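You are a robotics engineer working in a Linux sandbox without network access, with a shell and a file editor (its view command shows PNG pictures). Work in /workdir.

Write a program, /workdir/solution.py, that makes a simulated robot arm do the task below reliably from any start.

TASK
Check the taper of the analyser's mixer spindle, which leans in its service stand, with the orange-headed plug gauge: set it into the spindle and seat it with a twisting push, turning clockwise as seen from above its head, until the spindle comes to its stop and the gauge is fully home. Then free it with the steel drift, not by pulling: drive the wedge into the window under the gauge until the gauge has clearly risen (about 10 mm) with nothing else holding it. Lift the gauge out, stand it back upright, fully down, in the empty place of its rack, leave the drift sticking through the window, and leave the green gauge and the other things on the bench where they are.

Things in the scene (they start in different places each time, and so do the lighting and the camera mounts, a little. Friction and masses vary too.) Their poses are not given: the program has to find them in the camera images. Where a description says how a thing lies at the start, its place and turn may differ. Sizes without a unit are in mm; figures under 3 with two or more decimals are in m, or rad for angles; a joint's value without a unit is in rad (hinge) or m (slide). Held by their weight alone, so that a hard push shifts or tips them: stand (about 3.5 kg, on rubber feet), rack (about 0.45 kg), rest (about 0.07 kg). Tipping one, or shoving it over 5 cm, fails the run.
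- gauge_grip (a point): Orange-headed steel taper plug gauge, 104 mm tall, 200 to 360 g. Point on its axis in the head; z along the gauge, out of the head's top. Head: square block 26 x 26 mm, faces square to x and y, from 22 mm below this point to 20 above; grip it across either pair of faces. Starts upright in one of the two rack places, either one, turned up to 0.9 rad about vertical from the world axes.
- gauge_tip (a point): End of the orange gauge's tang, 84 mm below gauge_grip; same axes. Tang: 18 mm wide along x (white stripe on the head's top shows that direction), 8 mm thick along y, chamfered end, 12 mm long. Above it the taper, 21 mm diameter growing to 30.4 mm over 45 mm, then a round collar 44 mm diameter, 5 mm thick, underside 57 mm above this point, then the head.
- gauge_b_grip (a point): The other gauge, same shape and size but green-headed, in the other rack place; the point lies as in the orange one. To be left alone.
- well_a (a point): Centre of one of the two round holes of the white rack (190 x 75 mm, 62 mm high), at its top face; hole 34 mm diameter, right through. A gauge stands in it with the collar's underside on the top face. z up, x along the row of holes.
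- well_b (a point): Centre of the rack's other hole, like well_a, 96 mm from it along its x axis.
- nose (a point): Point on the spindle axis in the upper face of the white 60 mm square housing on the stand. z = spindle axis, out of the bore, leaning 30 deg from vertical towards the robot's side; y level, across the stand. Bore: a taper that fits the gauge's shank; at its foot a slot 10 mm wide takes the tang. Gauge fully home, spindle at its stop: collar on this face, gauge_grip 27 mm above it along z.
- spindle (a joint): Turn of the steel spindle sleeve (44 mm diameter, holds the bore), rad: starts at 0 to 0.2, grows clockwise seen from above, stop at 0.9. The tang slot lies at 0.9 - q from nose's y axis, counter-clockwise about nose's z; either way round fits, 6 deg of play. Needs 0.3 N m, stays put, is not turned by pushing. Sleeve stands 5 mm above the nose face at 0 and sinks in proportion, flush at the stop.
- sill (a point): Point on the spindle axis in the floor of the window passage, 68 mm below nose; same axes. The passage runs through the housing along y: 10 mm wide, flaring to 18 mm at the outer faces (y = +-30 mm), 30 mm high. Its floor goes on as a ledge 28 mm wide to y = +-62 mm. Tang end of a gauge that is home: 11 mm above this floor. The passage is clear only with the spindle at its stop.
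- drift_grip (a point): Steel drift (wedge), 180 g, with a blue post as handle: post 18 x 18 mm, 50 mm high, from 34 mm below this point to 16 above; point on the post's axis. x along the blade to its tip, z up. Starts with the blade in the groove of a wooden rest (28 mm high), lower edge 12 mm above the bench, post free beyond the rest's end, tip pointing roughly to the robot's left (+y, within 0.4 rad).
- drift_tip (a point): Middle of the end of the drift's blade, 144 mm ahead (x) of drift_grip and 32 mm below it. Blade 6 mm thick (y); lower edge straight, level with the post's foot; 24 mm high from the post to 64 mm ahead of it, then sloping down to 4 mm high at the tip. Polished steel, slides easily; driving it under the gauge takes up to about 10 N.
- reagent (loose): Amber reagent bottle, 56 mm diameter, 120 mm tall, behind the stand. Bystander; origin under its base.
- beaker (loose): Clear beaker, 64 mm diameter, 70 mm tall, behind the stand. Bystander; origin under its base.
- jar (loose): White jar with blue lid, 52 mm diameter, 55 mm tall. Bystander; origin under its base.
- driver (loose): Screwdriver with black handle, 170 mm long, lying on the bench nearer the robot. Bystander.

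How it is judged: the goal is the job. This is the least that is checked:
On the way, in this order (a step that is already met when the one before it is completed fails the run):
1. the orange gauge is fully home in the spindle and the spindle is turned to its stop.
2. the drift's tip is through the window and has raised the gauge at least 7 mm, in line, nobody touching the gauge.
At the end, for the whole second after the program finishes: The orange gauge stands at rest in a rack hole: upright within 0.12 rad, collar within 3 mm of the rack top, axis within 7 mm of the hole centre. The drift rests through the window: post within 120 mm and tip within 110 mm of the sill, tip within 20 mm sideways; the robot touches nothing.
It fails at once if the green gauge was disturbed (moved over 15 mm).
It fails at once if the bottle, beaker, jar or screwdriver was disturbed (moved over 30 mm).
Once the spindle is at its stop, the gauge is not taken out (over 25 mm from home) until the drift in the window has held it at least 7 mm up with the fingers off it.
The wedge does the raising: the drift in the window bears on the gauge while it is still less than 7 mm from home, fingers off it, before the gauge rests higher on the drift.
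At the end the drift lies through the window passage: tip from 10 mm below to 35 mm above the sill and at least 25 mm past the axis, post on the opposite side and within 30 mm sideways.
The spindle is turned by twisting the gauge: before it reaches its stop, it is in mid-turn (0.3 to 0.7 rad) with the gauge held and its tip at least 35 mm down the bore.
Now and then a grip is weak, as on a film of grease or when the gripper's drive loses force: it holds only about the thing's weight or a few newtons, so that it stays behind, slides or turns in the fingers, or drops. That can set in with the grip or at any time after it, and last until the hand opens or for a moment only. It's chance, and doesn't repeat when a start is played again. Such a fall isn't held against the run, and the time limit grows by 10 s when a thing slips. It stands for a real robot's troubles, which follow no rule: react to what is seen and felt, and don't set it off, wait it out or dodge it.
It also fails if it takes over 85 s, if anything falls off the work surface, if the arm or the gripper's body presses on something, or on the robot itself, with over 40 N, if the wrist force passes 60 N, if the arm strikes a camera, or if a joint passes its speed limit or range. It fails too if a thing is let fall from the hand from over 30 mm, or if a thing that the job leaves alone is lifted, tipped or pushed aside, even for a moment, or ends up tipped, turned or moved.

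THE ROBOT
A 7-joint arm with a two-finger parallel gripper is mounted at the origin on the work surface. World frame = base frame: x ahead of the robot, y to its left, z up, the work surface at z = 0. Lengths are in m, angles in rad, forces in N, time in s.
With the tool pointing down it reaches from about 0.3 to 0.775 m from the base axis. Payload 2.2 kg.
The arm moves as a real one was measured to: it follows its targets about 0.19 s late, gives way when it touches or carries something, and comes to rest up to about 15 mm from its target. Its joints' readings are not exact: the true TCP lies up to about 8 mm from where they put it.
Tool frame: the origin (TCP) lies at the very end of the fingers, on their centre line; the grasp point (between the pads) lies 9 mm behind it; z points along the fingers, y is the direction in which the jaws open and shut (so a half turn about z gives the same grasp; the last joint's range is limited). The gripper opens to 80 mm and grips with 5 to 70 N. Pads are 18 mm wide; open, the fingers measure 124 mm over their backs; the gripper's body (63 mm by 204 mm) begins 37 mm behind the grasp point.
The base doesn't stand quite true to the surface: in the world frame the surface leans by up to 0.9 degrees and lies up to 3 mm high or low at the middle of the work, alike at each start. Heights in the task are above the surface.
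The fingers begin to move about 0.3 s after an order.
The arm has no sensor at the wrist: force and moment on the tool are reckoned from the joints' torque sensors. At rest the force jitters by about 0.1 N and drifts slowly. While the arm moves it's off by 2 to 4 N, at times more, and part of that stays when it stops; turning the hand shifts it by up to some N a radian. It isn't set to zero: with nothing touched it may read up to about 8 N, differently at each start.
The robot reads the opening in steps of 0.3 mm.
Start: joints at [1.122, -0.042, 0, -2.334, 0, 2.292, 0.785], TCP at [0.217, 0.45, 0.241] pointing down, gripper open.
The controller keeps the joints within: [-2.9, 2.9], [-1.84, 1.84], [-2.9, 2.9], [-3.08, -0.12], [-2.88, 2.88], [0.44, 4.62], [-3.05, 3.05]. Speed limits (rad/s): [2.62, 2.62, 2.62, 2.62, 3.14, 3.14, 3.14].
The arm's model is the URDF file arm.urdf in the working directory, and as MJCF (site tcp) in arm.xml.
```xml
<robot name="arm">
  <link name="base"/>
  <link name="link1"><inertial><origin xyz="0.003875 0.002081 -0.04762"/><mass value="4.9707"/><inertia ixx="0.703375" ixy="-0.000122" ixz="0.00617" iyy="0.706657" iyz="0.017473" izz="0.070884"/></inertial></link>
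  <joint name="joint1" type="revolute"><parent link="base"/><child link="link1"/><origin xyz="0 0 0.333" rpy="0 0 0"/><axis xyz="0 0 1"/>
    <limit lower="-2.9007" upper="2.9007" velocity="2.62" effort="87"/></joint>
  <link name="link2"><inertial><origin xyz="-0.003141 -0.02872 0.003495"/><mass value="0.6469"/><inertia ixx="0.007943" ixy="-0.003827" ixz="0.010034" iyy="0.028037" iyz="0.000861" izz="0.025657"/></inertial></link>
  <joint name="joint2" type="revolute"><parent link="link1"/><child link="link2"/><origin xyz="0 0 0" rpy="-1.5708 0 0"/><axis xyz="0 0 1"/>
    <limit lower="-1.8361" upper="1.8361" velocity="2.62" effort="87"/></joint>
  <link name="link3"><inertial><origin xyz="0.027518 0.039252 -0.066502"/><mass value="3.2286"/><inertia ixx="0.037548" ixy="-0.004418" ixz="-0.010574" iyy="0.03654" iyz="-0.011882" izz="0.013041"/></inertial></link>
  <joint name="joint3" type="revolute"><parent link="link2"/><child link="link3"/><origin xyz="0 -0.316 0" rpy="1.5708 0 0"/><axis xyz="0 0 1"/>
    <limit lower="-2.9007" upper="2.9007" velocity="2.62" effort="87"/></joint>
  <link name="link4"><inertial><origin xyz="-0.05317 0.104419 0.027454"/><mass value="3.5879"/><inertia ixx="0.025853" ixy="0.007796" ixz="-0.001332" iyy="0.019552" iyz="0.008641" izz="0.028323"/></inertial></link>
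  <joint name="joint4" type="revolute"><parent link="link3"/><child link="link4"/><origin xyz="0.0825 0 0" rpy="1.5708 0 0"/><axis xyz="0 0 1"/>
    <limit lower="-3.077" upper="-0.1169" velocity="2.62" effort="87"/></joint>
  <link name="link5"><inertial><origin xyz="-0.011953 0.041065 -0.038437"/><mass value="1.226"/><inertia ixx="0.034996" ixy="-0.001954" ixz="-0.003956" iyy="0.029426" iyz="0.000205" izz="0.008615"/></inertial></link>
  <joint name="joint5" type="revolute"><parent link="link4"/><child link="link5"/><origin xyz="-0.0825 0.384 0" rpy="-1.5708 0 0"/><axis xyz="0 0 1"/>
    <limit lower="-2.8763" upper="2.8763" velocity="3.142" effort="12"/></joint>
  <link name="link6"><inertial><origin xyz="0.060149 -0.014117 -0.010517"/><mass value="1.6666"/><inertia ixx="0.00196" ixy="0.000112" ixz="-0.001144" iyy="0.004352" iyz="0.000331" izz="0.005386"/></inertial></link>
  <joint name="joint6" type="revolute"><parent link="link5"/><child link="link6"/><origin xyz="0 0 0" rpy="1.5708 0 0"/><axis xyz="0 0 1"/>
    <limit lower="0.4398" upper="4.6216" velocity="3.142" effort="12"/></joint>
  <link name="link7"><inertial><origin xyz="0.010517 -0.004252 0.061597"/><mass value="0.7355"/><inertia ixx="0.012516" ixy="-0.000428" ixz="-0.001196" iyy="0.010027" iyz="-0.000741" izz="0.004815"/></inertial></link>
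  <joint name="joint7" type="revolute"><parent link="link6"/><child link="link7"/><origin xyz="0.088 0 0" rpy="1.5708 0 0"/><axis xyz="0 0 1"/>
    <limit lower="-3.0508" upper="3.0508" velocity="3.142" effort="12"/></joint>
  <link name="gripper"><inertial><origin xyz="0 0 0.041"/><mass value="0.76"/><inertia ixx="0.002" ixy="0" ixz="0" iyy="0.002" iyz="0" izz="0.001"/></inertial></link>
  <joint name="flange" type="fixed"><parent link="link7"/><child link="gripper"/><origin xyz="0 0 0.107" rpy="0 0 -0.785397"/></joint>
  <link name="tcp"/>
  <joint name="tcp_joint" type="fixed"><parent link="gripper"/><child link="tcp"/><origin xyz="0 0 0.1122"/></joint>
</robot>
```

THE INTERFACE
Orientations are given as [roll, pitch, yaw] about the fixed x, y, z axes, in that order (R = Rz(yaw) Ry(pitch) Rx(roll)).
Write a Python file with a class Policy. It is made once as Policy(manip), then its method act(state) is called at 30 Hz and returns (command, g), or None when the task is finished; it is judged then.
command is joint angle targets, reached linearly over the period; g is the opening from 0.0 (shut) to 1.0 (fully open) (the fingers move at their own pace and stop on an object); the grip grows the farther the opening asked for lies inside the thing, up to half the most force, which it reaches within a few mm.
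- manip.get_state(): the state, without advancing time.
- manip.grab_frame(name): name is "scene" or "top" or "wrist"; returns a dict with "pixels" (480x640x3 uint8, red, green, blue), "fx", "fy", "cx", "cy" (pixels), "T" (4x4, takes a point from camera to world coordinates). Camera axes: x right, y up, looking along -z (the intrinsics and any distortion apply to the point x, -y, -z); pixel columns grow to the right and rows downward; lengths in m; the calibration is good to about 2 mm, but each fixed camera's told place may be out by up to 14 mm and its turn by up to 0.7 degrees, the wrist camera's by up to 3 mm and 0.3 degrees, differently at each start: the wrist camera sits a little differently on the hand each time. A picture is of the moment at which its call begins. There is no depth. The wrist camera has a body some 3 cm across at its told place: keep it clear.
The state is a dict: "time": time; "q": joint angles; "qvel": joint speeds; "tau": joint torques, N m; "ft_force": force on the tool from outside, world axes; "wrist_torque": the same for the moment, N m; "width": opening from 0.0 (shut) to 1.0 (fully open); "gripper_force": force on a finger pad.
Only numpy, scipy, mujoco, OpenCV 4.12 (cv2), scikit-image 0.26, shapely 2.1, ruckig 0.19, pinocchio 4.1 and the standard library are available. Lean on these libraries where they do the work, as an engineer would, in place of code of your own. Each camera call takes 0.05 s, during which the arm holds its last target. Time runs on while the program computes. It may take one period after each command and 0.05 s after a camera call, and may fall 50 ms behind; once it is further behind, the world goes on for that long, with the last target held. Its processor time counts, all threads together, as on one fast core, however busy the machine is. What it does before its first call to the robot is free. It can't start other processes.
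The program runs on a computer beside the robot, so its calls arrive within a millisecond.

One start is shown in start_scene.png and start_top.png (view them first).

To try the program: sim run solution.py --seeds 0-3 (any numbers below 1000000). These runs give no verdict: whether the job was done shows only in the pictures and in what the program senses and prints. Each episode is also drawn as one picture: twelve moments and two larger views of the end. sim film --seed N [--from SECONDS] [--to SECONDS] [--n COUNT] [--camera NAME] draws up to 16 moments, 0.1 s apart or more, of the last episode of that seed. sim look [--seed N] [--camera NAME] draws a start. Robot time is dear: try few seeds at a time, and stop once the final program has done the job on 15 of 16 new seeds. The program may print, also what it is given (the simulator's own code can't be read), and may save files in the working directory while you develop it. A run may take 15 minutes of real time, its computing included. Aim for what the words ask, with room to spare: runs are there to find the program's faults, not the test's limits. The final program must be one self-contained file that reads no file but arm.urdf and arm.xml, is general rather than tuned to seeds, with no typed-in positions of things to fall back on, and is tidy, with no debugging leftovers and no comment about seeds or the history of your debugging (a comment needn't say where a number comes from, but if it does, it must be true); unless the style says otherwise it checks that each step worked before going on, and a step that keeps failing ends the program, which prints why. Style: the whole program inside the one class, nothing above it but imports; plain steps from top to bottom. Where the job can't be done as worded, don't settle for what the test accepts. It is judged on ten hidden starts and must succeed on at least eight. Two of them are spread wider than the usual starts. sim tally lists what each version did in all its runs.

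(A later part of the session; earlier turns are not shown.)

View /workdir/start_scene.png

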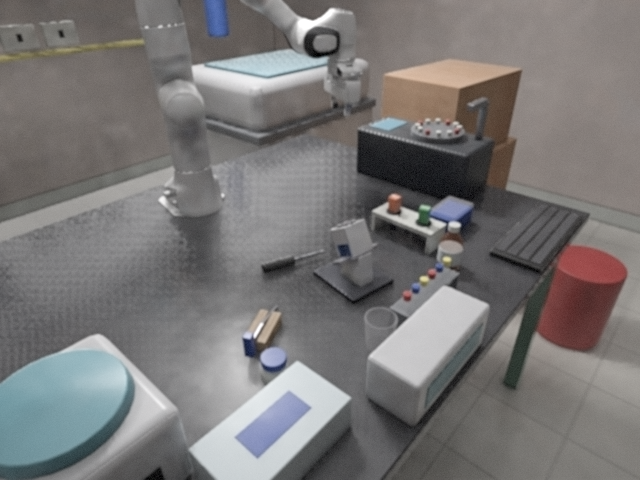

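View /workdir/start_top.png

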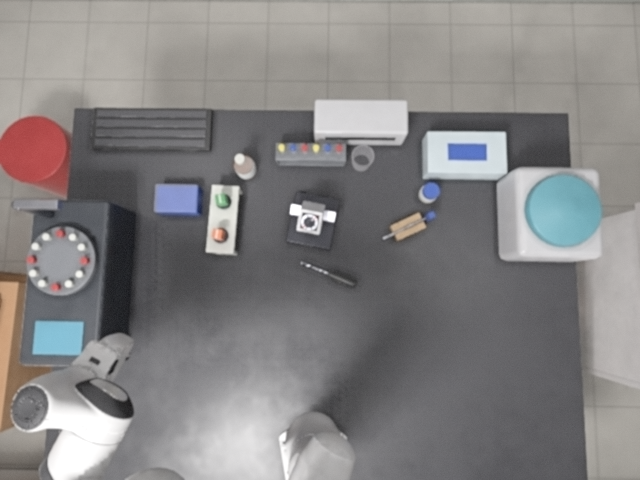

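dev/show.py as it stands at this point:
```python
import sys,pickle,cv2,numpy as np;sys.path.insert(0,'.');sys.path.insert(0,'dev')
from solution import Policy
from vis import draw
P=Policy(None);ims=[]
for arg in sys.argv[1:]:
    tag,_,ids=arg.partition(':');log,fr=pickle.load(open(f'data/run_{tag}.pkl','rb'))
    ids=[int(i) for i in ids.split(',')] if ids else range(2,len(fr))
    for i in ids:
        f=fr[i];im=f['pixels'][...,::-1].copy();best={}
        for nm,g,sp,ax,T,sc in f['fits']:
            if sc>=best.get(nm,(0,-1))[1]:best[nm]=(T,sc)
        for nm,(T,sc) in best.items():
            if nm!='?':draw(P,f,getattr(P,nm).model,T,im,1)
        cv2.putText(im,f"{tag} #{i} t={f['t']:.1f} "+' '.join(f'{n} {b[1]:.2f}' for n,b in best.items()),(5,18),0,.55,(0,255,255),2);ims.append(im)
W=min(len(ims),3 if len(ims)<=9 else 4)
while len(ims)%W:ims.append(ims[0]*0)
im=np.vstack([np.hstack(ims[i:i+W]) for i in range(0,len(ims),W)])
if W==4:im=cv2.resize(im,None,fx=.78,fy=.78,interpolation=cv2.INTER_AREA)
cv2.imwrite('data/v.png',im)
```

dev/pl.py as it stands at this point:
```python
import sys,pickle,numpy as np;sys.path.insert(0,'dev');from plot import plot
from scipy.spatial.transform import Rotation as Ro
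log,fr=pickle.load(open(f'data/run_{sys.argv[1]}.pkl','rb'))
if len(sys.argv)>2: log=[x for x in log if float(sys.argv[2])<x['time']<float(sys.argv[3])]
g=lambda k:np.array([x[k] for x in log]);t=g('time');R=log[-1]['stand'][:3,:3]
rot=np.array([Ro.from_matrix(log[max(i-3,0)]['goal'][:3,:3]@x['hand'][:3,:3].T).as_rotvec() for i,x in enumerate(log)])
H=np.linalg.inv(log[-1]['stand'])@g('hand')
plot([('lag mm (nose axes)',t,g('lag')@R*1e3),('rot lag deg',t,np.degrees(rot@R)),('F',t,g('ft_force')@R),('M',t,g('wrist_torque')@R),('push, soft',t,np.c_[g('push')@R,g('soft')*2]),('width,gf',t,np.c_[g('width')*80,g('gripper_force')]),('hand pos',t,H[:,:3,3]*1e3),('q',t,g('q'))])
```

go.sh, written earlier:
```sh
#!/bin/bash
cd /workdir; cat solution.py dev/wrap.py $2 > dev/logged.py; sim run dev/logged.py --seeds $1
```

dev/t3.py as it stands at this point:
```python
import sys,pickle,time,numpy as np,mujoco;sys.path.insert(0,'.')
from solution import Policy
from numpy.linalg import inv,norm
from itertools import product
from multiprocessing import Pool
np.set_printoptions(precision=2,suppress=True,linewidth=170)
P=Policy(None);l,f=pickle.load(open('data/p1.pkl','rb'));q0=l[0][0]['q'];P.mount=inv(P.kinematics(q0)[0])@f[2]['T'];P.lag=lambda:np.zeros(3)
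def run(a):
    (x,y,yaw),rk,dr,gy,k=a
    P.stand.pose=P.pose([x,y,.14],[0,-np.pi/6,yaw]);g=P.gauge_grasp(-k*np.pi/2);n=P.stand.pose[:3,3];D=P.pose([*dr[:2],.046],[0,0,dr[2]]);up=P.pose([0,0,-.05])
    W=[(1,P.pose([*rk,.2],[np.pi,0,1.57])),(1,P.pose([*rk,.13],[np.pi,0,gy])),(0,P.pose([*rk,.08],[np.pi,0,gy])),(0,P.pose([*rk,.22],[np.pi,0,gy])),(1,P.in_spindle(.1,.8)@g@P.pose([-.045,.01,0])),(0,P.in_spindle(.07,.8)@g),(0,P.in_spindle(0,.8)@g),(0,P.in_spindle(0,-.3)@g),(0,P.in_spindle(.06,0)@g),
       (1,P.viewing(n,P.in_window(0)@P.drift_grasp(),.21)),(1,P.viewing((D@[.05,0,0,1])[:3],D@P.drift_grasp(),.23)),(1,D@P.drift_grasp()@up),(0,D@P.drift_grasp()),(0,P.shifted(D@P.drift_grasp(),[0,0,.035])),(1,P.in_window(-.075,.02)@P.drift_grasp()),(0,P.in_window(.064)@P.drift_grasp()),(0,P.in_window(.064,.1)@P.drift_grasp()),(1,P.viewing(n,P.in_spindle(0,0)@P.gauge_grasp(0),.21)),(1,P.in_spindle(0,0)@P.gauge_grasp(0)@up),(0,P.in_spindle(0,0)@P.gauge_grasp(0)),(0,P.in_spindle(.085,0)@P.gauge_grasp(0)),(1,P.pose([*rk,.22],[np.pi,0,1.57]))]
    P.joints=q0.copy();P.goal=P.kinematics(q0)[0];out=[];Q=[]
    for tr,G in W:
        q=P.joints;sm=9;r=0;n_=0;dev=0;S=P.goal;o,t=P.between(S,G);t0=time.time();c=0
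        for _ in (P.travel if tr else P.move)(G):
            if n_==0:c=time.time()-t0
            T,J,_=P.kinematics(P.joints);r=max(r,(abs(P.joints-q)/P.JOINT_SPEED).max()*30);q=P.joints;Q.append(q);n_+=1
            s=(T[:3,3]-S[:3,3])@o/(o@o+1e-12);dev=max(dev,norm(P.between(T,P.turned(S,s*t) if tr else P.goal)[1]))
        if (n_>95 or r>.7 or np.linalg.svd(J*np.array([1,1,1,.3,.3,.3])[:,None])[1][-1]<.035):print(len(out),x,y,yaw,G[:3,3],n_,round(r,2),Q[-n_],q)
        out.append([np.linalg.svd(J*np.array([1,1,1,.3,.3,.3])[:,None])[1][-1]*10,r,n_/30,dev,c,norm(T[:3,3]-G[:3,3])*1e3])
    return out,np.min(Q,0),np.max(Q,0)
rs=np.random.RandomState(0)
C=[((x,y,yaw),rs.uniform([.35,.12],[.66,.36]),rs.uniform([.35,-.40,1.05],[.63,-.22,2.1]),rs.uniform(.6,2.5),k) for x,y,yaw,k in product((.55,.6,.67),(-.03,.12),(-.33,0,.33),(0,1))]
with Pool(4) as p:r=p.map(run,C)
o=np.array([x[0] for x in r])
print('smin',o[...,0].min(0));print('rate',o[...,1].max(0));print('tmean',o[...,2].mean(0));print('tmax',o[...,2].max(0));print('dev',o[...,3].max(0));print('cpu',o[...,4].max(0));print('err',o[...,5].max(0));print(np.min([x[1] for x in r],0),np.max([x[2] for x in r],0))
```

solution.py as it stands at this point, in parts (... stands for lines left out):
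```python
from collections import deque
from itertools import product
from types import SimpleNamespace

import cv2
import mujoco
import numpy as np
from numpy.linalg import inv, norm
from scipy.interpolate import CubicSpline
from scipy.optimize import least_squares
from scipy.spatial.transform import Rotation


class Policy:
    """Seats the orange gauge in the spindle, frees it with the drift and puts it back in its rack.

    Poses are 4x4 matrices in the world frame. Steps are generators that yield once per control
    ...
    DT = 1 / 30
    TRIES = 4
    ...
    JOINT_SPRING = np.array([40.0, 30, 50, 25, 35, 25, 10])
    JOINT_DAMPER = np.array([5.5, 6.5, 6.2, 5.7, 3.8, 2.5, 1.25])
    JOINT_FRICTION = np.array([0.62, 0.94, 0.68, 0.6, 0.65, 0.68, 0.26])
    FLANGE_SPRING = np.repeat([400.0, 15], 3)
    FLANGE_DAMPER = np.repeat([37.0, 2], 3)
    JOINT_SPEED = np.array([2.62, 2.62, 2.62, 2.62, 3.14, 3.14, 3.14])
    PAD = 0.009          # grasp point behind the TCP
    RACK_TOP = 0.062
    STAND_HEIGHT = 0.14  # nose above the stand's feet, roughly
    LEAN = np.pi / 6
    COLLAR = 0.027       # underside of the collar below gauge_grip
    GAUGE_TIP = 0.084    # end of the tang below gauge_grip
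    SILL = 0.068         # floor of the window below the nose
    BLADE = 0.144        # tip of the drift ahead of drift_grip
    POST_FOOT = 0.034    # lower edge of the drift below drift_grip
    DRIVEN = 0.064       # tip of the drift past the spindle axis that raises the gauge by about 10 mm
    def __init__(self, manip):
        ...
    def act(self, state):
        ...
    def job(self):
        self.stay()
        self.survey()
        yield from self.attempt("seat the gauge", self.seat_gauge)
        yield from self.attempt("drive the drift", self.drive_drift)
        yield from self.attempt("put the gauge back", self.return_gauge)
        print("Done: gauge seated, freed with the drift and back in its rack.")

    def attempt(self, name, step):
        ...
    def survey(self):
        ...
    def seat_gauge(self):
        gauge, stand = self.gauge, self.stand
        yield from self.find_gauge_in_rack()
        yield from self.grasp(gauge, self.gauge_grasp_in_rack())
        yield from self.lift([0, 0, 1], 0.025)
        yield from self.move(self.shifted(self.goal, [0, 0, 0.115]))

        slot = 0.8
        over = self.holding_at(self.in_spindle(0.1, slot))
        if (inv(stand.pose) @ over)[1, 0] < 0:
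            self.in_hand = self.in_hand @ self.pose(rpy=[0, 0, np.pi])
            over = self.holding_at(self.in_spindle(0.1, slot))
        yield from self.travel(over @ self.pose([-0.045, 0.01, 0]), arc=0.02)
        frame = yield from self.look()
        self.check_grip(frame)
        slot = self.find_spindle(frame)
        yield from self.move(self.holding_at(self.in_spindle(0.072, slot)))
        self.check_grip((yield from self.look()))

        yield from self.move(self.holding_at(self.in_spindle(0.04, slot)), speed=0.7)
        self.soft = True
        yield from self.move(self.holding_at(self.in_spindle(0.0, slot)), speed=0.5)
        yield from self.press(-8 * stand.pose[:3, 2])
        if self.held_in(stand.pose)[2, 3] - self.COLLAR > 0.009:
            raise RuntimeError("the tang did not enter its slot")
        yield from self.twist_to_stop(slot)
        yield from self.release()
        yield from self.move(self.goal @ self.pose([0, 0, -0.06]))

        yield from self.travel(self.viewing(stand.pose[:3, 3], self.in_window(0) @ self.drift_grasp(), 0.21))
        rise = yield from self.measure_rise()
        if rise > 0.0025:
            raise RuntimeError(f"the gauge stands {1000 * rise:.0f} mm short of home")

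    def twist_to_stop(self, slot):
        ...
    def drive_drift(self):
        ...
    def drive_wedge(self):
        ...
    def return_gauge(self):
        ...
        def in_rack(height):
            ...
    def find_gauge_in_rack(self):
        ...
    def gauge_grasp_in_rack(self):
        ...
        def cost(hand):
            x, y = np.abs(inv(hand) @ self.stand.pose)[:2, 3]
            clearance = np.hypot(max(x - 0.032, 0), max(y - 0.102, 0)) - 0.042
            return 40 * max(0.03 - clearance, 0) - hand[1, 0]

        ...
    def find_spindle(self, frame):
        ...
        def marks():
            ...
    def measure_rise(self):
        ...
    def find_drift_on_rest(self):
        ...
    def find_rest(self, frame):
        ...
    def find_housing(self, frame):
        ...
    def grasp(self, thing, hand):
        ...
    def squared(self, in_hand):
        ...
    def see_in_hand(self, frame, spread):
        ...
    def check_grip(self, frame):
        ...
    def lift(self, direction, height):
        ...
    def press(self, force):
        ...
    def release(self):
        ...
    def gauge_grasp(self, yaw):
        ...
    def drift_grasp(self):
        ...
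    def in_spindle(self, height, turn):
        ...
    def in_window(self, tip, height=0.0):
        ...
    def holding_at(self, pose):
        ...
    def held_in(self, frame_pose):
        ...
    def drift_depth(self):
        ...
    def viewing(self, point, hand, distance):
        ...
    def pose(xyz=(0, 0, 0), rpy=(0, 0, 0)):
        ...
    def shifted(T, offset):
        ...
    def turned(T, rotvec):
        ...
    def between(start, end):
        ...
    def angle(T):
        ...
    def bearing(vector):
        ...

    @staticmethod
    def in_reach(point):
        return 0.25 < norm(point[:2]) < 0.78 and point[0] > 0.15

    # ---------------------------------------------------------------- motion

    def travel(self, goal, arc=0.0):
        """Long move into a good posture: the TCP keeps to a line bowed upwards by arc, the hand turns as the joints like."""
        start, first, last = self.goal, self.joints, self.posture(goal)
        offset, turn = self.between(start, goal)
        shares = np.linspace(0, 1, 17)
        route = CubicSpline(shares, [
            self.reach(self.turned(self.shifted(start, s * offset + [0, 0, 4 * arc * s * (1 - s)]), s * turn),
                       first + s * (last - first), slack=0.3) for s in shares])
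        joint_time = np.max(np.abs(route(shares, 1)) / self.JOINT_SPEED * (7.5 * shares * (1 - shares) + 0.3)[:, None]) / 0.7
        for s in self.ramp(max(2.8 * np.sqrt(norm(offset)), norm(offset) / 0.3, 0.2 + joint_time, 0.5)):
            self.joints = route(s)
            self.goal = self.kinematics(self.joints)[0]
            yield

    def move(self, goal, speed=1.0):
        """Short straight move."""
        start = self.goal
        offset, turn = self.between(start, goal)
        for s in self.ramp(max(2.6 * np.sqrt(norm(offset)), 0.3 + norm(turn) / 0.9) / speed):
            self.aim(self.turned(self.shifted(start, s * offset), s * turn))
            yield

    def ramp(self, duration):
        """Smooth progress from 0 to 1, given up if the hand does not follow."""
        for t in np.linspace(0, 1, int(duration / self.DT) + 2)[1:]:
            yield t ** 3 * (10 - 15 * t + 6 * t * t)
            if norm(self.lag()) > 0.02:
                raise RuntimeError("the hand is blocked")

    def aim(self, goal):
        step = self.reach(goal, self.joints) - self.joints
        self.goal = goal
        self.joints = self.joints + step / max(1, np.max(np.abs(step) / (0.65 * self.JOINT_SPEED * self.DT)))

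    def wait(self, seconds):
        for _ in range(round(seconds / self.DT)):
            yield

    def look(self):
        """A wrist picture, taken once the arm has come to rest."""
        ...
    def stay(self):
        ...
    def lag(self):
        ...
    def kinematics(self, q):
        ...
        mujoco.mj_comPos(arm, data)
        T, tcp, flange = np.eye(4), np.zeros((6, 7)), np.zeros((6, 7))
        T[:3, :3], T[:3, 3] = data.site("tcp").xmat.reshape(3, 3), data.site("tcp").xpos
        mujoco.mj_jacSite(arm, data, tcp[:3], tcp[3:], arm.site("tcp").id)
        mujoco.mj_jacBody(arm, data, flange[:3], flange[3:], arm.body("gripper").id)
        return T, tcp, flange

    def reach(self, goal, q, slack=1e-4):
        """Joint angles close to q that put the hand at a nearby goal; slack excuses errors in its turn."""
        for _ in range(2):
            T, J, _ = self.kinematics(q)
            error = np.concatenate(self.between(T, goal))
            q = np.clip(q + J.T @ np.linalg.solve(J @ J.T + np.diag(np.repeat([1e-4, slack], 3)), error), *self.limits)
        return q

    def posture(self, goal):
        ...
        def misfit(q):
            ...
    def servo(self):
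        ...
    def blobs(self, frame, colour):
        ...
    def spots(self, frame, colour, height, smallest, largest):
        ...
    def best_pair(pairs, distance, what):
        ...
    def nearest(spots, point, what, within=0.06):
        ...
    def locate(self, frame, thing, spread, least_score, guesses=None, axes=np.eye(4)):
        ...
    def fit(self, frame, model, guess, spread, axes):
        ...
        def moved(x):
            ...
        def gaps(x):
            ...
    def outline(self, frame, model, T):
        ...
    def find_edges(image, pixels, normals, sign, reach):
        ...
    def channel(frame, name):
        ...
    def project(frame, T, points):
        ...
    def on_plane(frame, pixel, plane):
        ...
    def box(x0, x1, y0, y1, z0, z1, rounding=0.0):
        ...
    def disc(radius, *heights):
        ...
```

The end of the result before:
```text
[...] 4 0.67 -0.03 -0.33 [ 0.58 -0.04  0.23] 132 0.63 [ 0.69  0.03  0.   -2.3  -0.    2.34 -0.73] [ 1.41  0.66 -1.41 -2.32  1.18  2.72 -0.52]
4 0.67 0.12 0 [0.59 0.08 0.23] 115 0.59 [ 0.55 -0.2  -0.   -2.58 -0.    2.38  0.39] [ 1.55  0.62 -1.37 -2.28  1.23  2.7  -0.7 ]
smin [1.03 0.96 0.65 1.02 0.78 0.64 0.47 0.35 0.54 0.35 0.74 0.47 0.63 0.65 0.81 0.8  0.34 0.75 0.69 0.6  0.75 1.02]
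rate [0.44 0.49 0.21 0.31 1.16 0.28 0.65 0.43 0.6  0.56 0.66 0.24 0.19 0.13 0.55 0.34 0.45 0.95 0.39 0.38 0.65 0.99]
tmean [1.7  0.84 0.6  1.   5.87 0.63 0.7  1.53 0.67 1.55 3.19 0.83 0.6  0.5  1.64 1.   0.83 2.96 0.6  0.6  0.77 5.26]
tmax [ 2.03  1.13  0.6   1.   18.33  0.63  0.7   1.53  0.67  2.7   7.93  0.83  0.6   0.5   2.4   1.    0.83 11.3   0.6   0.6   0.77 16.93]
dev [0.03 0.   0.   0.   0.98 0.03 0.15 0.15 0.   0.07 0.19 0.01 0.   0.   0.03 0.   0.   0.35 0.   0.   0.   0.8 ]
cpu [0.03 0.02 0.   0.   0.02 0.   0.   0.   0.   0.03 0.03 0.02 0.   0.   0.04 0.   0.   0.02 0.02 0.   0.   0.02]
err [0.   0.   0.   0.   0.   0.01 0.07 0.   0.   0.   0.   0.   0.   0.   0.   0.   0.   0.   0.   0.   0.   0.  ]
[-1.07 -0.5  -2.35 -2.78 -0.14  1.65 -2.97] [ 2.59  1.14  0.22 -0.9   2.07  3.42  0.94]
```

```bash
cd /workdir; python3 - <<'E'
s=open('solution.py').read()
a=s.index("    def travel(self");b=s.index("    def ramp(self")
s=s[:a]+'''    def turn_shoulder(self):
        """Turn joints 1 and 3 against each other, which hardly moves the hand but lets the elbow lean to the left."""
        start = self.joints
        for s in self.ramp(1.3):
            self.joints = start + s * np.array([1.2, 0.04, -1.3, 0, 0, 0, 0])
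            self.goal = self.kinematics(self.joints)[0]
            yield

    def move(self, goal, speed=1.0, arc=0.0):
        """Smooth straight move of the TCP, bowed upwards by arc."""
        start, lean = self.goal, self.elbow(self.joints)[0]
        offset, turn = self.between(start, goal)
        # The elbow leans to the left, as far as the reach allows: otherwise the forearm would
        # line up with the spindle's axis, where the wrist is singular.
        new_lean = np.interp(norm((goal @ [0, 0, -0.22, 1])[:2]), [0.58, 0.72], [0.18, 0])
        shares, route = np.linspace(0, 1, 13), [self.joints]
        for s in shares[1:]:
            pose = self.turned(self.shifted(start, s * offset + [0, 0, 4 * arc * s * (1 - s)]), s * turn)
            route.append(self.reach(pose, route[-1], lean + s * (new_lean - lean)))
        if norm(np.concatenate(self.between(self.kinematics(route[-1])[0], goal))) > 0.003:
            raise RuntimeError("the place is out of reach")
        route = CubicSpline(shares, route)
        joint_time = np.max(np.abs(route(shares, 1)) / self.JOINT_SPEED * (6 * shares * (1 - shares) + 0.4)[:, None]) / 0.6
        for s in self.ramp(max(2.7 * np.sqrt(norm(offset)), norm(offset) / 0.3, 0.25 + joint_time) / speed):
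            self.joints = route(s)
            self.goal = self.kinematics(self.joints)[0]
            yield

'''+s[b:]
a=s.index("    def aim(self");b=s.index("    def wait(self")
s=s[:a]+'''    def aim(self, goal):
        """Take a pose close to the last as the goal."""
        self.goal, self.joints = goal, self.reach(goal, self.joints, self.elbow(self.joints)[0])

'''+s[b:]
a=s.index("    def reach(self");b=s.index("    def servo")
s=s[:a]+'''    def elbow(self, q):
        """How far the elbow lies to the left of the upright plane through the wrist, and its Jacobian."""
        self.kinematics(q)
        elbow, wrist = self.arm_data.body("link4"), self.arm_data.body("link7")
        J = np.zeros((2, 3, 7))
        for jacobian, body in zip(J, (elbow, wrist)):
            mujoco.mj_jacBody(self.arm, self.arm_data, jacobian, None, body.id)
        x, y, _ = wrist.xpos
        left = np.array([-y, x, 0]) / np.hypot(x, y)
        return elbow.xpos @ left, left @ (J[0] - J[1] * (elbow.xpos @ [x, y, 0]) / (x * x + y * y))

    def reach(self, goal, q, lean):
        """Joint angles close to q that put the hand at a nearby goal, with the elbow leaning as asked."""
        for _ in range(3):
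            T, J, _ = self.kinematics(q)
            side, row = self.elbow(q)
            A, error = np.vstack([J, 0.3 * row]), np.r_[np.concatenate(self.between(T, goal)), 0.3 * (lean - side)]
            q = np.clip(q + np.linalg.solve(A.T @ A + 2e-5 * np.eye(7), A.T @ error), *self.limits)
        return q

'''+s[b:]
s=s.replace("self.travel(","self.move(").replace("from scipy.optimize import least_squares\n","").replace("        self.survey()\n","        self.survey()\n        yield from self.turn_shoulder()\n")
open('solution.py','w').write(s)
E
sed -i 's/(P.travel if tr else P.move)/P.move/; s/P.goal=P.kinematics(q0)\[0\];/list(P.turn_shoulder());/' dev/t3.py
OMP_NUM_THREADS=1 python3 dev/t3.py 2>&1 | tail -30
```

```text
10 0.6 -0.03 -0.33 [ 0.54 -0.38  0.16] 100 0.55 [ 1.53  0.58 -1.64 -2.5   1.68  2.41 -1.91] [-0.5   0.63 -0.25 -1.58  0.52  1.94 -1.53]
0 0.6 -0.03 -0.33 [0.44 0.15 0.2 ] 364 0.78 [ 2.32 -0.   -1.3  -2.34 -0.    2.29  0.79] [-1.16 -0.61  1.48 -2.43  0.78  2.2  -1.02]
multiprocessing.pool.RemoteTraceback: 
"""
Traceback (most recent call last):
  File "/workdir/dev/t3.py", line 16, in run
    for _ in P.move(G):
             ~~~~~~^^^
  File "/workdir/solution.py", line 471, in move
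    raise RuntimeError("the place is out of reach")
RuntimeError: the place is out of reach
"""

The above exception was the direct cause of the following exception:

Traceback (most recent call last):
  File "/workdir/dev/t3.py", line 25, in <module>
    with Pool(4) as p:r=p.map(run,C)
                        ~~~~~^^^^^^^
RuntimeError: the place is out of reach
```

```bash
cd /workdir; python3 - <<'E'
s=open('solution.py').read()
a=s.index("    def turn_shoulder(self");b=s.index("    def move(self")
s=s[:a]+'''    def lean_elbow(self):
        """Swing the elbow out to the left, clear of the upright shoulder's singularity, and the hand to the front."""
        start, end = self.joints, np.array([2.1, 0.5, -1.5, -2.3, 0.65, 2.15, -0.5])
        for s in self.ramp(1.7):
            self.joints = start + s * (end - start)
            self.goal = self.kinematics(self.joints)[0]
            yield

'''+s[b:]
s=s.replace("turn_shoulder","lean_elbow")
open('solution.py','w').write(s)
E
sed -i 's/turn_shoulder/lean_elbow/' dev/t3.py
cat > dev/t5.py <<'E'
import sys,numpy as np;sys.path.insert(0,'.')
from solution import Policy
np.set_printoptions(precision=3,suppress=True)
P=Policy(None);q0=np.array([1.122,-.042,0,-2.334,0,2.292,.785]);q=np.array([2.1, 0.5, -1.5, -2.3, 0.65, 2.15, -0.5])
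for _ in range(5):q=P.reach(P.pose([.45,.27,.22],[np.pi,0,1.57]),q,.17)
print(q)
for s in np.linspace(0,1,9):
    T=P.kinematics(q0+s*(q-q0))[0];print(T[:3,3],T[:3,2])
E
python3 dev/t5.py; OMP_NUM_THREADS=1 python3 dev/t3.py 2>&1 | tail -30
```

```text
[ 1.965  0.604 -1.506 -2.222  0.731  2.127 -0.755]
[0.217 0.451 0.241] [-0.  0. -1.]
[0.242 0.43  0.206] [-0.097 -0.041 -0.994]
[0.267 0.405 0.175] [-0.17  -0.071 -0.983]
[0.294 0.378 0.15 ] [-0.217 -0.089 -0.972]
[0.324 0.35  0.136] [-0.235 -0.094 -0.967]
[0.355 0.323 0.135] [-0.223 -0.088 -0.971]
[0.388 0.3   0.147] [-0.179 -0.07  -0.981]
[0.421 0.282 0.176] [-0.104 -0.042 -0.994]
[0.45 0.27 0.22] [ 0.  0. -1.]
10 0.6 -0.03 -0.33 [ 0.54 -0.38  0.16] 100 0.55 [ 1.53  0.58 -1.64 -2.5   1.68  2.41 -1.91] [-0.5   0.63 -0.25 -1.58  0.52  1.94 -1.53]
10 0.67 0.12 -0.33 [ 0.49 -0.36  0.16] 97 0.54 [ 1.5   0.62 -1.31 -2.26  1.66  2.61 -1.58] [-0.33  0.6  -0.43 -1.63  0.39  1.8  -2.14]
multiprocessing.pool.RemoteTraceback: 
"""
Traceback (most recent call last):
  File "/workdir/dev/t3.py", line 16, in run
    for _ in P.move(G):
             ~~~~~~^^^
  File "/workdir/solution.py", line 471, in move
    raise RuntimeError("the place is out of reach")
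RuntimeError: the place is out of reach
"""

The above exception was the direct cause of the following exception:

Traceback (most recent call last):
  File "/workdir/dev/t3.py", line 25, in <module>
    with Pool(4) as p:r=p.map(run,C)
                        ~~~~~^^^^^^^
RuntimeError: the place is out of reach
```

```bash
cd /workdir; python3 - <<'E'
s=open('solution.py').read()
s=s.replace("np.array([2.1, 0.5, -1.5, -2.3, 0.65, 2.15, -0.5])","np.array([1.95, 0.55, -1.5, -2.25, 0.7, 2.15, -0.7])").replace("self.joints = start + s * (end - start)","self.joints = start + s ** np.array([1, 2.2, 1, 1, 2.2, 1, 1]) * (end - start)")
open('solution.py','w').write(s)
E
cat > dev/t5.py <<'E'
import sys,numpy as np;sys.path.insert(0,'.')
from solution import Policy
np.set_printoptions(precision=3,suppress=True)
P=Policy(None);P.lag=lambda:np.zeros(3);P.joints=np.array([1.122,-.042,0,-2.334,0,2.292,.785])
for i,_ in enumerate(P.lean_elbow()):
    if i%5==0:print(P.goal[:3,3],P.goal[:3,2])
E
python3 dev/t5.py
sed 's/            raise RuntimeError("the place is out of reach")/            print("FAIL",goal[:3,3],goal[:3,2],route[0],route[-1],lean,new_lean,norm(np.concatenate(self.between(self.kinematics(route[-1])[0], goal))))/' solution.py > dev/s2.py; sed 's/from solution/sys.path.insert(0,"dev")\nfrom s2/' dev/t3.py > dev/t4.py;  OMP_NUM_THREADS=1 python3 dev/t4.py 2>&1 | tail -50
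```

```text
[0.217 0.45  0.241] [-0.  0. -1.]
[0.221 0.449 0.242] [-0.001 -0.    -1.   ]
[0.237 0.441 0.242] [-0.007 -0.002 -1.   ]
[0.265 0.423 0.239] [-0.029 -0.01  -1.   ]
[0.302 0.394 0.225] [-0.074 -0.026 -0.997]
[0.339 0.356 0.201] [-0.134 -0.047 -0.99 ]
[0.374 0.314 0.182] [-0.17  -0.053 -0.984]
[0.406 0.281 0.181] [-0.147 -0.037 -0.988]
[0.432 0.263 0.196] [-0.085 -0.011 -0.996]
[0.445 0.258 0.21 ] [-0.035  0.008 -0.999]
[0.448 0.257 0.215] [-0.021  0.013 -1.   ]
10 0.55 0.12 -0.33 [ 0.59 -0.27  0.16] 116 0.56 [ 2.09  0.58 -1.73 -2.62  1.77  2.67 -1.66] [-0.17  0.61 -0.41 -1.65  0.64  1.97 -1.51]
9 0.55 0.12 -0.33 [0.47 0.1  0.21] 103 0.56 [ 1.89  0.6  -1.46 -2.51  0.81  2.87  0.93] [ 2.09  0.58 -1.73 -2.62  1.77  2.67 -1.66]
10 0.55 0.12 0 [ 0.49 -0.32  0.16] 97 0.55 [ 1.93  0.59 -1.79 -2.6   1.67  2.34 -1.99] [-0.09  0.6  -0.64 -1.72  0.48  1.8  -2.23]
10 0.55 -0.03 -0.33 [ 0.6  -0.33  0.16] 128 0.56 [ 1.75  0.6  -1.84 -2.65  1.7   2.4  -1.94] [-0.58  0.78  0.01 -1.28  0.23  1.75 -1.75]
10 0.6 -0.03 -0.33 [ 0.54 -0.38  0.16] 100 0.55 [ 1.53  0.58 -1.64 -2.5   1.68  2.41 -1.91] [-0.5   0.63 -0.25 -1.58  0.52  1.94 -1.53]
4 0.67 -0.03 0.33 [ 0.65 -0.06  0.26] 104 0.55 [ 1.37  0.66 -1.25 -1.95  0.72  2.06 -0.04] [ 1.07  0.7  -1.36 -2.02  1.36  2.27 -2.89]
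FAIL [ 0.66 -0.03  0.16] [ 0.47  0.16 -0.87] [ 1.11  0.67 -1.29 -2.13  1.44  2.38 -2.97] [ 0.93  0.78 -1.07 -2.01  1.55  2.43 -2.97] 0.17999999984337708 0.18 0.04006162433646736
10 0.55 0.12 0 [ 0.51 -0.34  0.16] 105 0.55 [ 1.93  0.59 -1.79 -2.6   1.67  2.34 -1.99] [-0.2   0.6  -0.57 -1.71  0.63  1.88 -1.79]
10 0.55 0.12 0.33 [ 0.56 -0.39  0.16] 118 0.55 [ 1.64  0.59 -1.7  -2.48  1.51  2.05 -2.26] [-0.65  0.83  0.   -1.18  0.15  1.66 -1.98]
9 0.6 0.12 -0.33 [0.52 0.1  0.21] 99 0.55 [ 1.67  0.65 -1.32 -2.35  0.83  2.83  0.89] [ 1.82  0.57 -1.54 -2.48  1.73  2.65 -1.64]
10 0.6 0.12 -0.33 [ 0.57 -0.3   0.16] 126 0.56 [ 1.82  0.57 -1.54 -2.48  1.73  2.65 -1.64] [-0.47  0.66 -0.1  -1.48  0.28  1.81 -1.86]
FAIL [ 0.53 -0.06  0.26] [ 0.47  0.16 -0.87] [ 2.28  0.61 -1.71 -2.39  0.75  2.15 -0.53] [ 1.57  0.61 -1.77 -2.42  1.35  2.33 -2.97] 0.1799999871718678 0.18 0.03279643590954321
FAIL [ 0.51 -0.04  0.22] [ 0.47  0.16 -0.87] [ 1.57  0.61 -1.77 -2.42  1.35  2.33 -2.97] [ 1.6   0.59 -1.7  -2.51  1.49  2.42 -2.97] 0.17999402529326508 0.18 0.12947349813506334
FAIL [ 0.54 -0.03  0.16] [ 0.47  0.16 -0.87] [ 1.6   0.59 -1.7  -2.51  1.49  2.42 -2.97] [ 1.27  0.59 -1.31 -2.4   1.65  2.5  -2.97] 0.17999003046188852 0.18 0.2379487740326759
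FAIL [ 0.56 -0.04  0.22] [ 0.47  0.16 -0.87] [ 1.35  0.61 -1.57 -2.26  1.35  2.32 -2.96] [ 1.38  0.59 -1.51 -2.36  1.47  2.42 -2.97] 0.1799999148748524 0.18 0.08294380946628059
FAIL [ 0.59 -0.03  0.16] [ 0.47  0.16 -0.87] [ 1.38  0.59 -1.51 -2.36  1.47  2.42 -2.97] [ 1.1   0.65 -1.18 -2.24  1.61  2.48 -2.97] 0.17999201002815174 0.18 0.16141393061845102
10 0.67 0.12 -0.33 [ 0.49 -0.36  0.16] 97 0.54 [ 1.5   0.62 -1.31 -2.26  1.66  2.61 -1.58] [-0.33  0.6  -0.43 -1.63  0.39  1.8  -2.14]
smin [1.03 0.96 0.87 1.01 0.76 0.73 0.54 0.54 0.69 0.75 0.74 0.47 0.63 0.65 0.79 0.93 0.84 0.73 0.65 0.54 0.8  1.01]
rate [0.52 0.46 0.35 0.47 0.56 0.33 0.39 0.48 0.37 0.56 0.56 0.38 0.18 0.16 0.53 0.46 0.44 0.52 0.34 0.33 0.42 0.54]
tmean [1.05 0.84 0.63 1.05 1.81 0.63 0.74 1.35 0.67 1.69 2.4  0.8  0.63 0.53 1.56 1.05 0.88 1.17 0.58 0.63 0.82 1.51]
tmax [2.2  1.23 0.67 1.2  3.47 0.63 0.8  1.37 0.7  3.43 4.27 0.8  0.63 0.53 2.4  1.3  1.   1.77 0.63 0.63 0.9  2.43]
dev [0.   0.   0.   0.   0.03 0.   0.   0.   0.   0.   0.   0.   0.   0.   0.   0.   0.   0.   0.   0.   0.   0.  ]
cpu [0.02 0.01 0.01 0.01 0.01 0.01 0.01 0.01 0.01 0.01 0.01 0.01 0.01 0.01 0.01 0.01 0.02 0.01 0.01 0.01 0.01 0.01]
err [0.   0.   0.   0.   0.   0.01 0.02 0.   0.   0.   0.   0.   0.   0.   0.   0.   0.   0.   0.   0.   0.   0.  ]
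[-0.75  0.35 -2.07 -2.71  0.11  1.65 -2.97] [ 2.5   1.1   0.11 -0.9   2.07  2.98  1.06]
```

```bash
cd /workdir; python3 - <<'E'
s=open('solution.py').read()
s=s.replace("if (inv(stand.pose) @ over)[1, 0] < 0:","if (inv(stand.pose) @ over)[0, 0] < 0:")
s=s.replace('''            return 40 * max(0.03 - clearance, 0) - hand[1, 0]''','''            across_tang = abs(hand[:3, 0] @ self.gauge.pose[:3, 1])
            return 60 * max(0.025 - clearance, 0) - 0.8 * across_tang - hand[:2, 0] @ [0.3, 0.7]''')
open('solution.py','w').write(s)
E
sed -i 's/g=P.gauge_grasp(-k\*np.pi\/2)/g=P.gauge_grasp(-(k+1)*np.pi\/2)/; s/(0,P.in_spindle(0,-.3)@g)/(0,P.in_spindle(0,-.4)@g)/' dev/t3.py;  OMP_NUM_THREADS=1 python3 dev/t3.py 2>&1 | tail -8
dev/go.sh 2; python3 dev/show.py 4d9c; cp data/v.png data/w.png; python3 dev/pl.py 4d9c
```

View /workdir/data/w.png

View /workdir/data/v.png

```text
    with Pool(4) as p:r=p.map(run,C)
                        ~~~~~^^^^^^^
    return self._map_async(func, iterable, mapstar, chunksize).get()
           ~~~~~~~~~~~~~~~~~~~~~~~~~~~~~~~~~~~~~~~~~~~~~~~~~~~~~~~^^
    raise self._value
RuntimeError: the place is out of reach
seed 2: ran (20.3 s, 0.08 s of it while the program computed)
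  peaks (forces smoothed over 0.04 s; joint_speed as a share of its limit): {'wrist_N': 17.26, 'joint_speed': 0.62}
  printed:
    3.0 #2 gauge [578.5 202.7  86.6] [  0.   -0.3 -40.1] sc 0.94
    4.2 #3 gauge [576.  204.8  88.4] [ -0.1  -0.6 -40.6] sc 0.84
    5.9 #4   hand gauge d=[ 0.4 -0.1 -0.6] [-0. -0.  0.] sc 0.77 w 25.5 f 35
    6.5 #5   hand gauge d=[ 0.8  0.1 -0.5] [-0.1 -1.  -0. ] sc 0.67 w 25.5 f 35
    8.9 #6   hand gauge d=[ 0.4 -0.4  0.4] [-0.1 -1.2 -0. ] sc 0.68 w 25.5 f 35
    8.9 #6 stand [574.2  21.2 142.6] [ -1.6 -30.4  -8.5] sc 0.99
    9.7 #7   hand gauge d=[-0.  -0.7  1.1] [-0. -1. -0.] sc 0.68 w 25.5 f 35
    18.9 #8 stand [575.1  19.4 141.2] [ -1.6 -30.3  -8.4] sc 0.93
    18.9 #8 gauge [560.1  22.4 166.9] [-30.2   1.8  80.5] sc 0.93
       RISE [-0.2 -0.3  2.9] [-0.5  0.2 -0. ]
    Stopped: the gauge stands 3 mm short of home
    saved 4d9c
seed 2 drawn, picture: /workdir/pics/film_7_2.png
1 run
```

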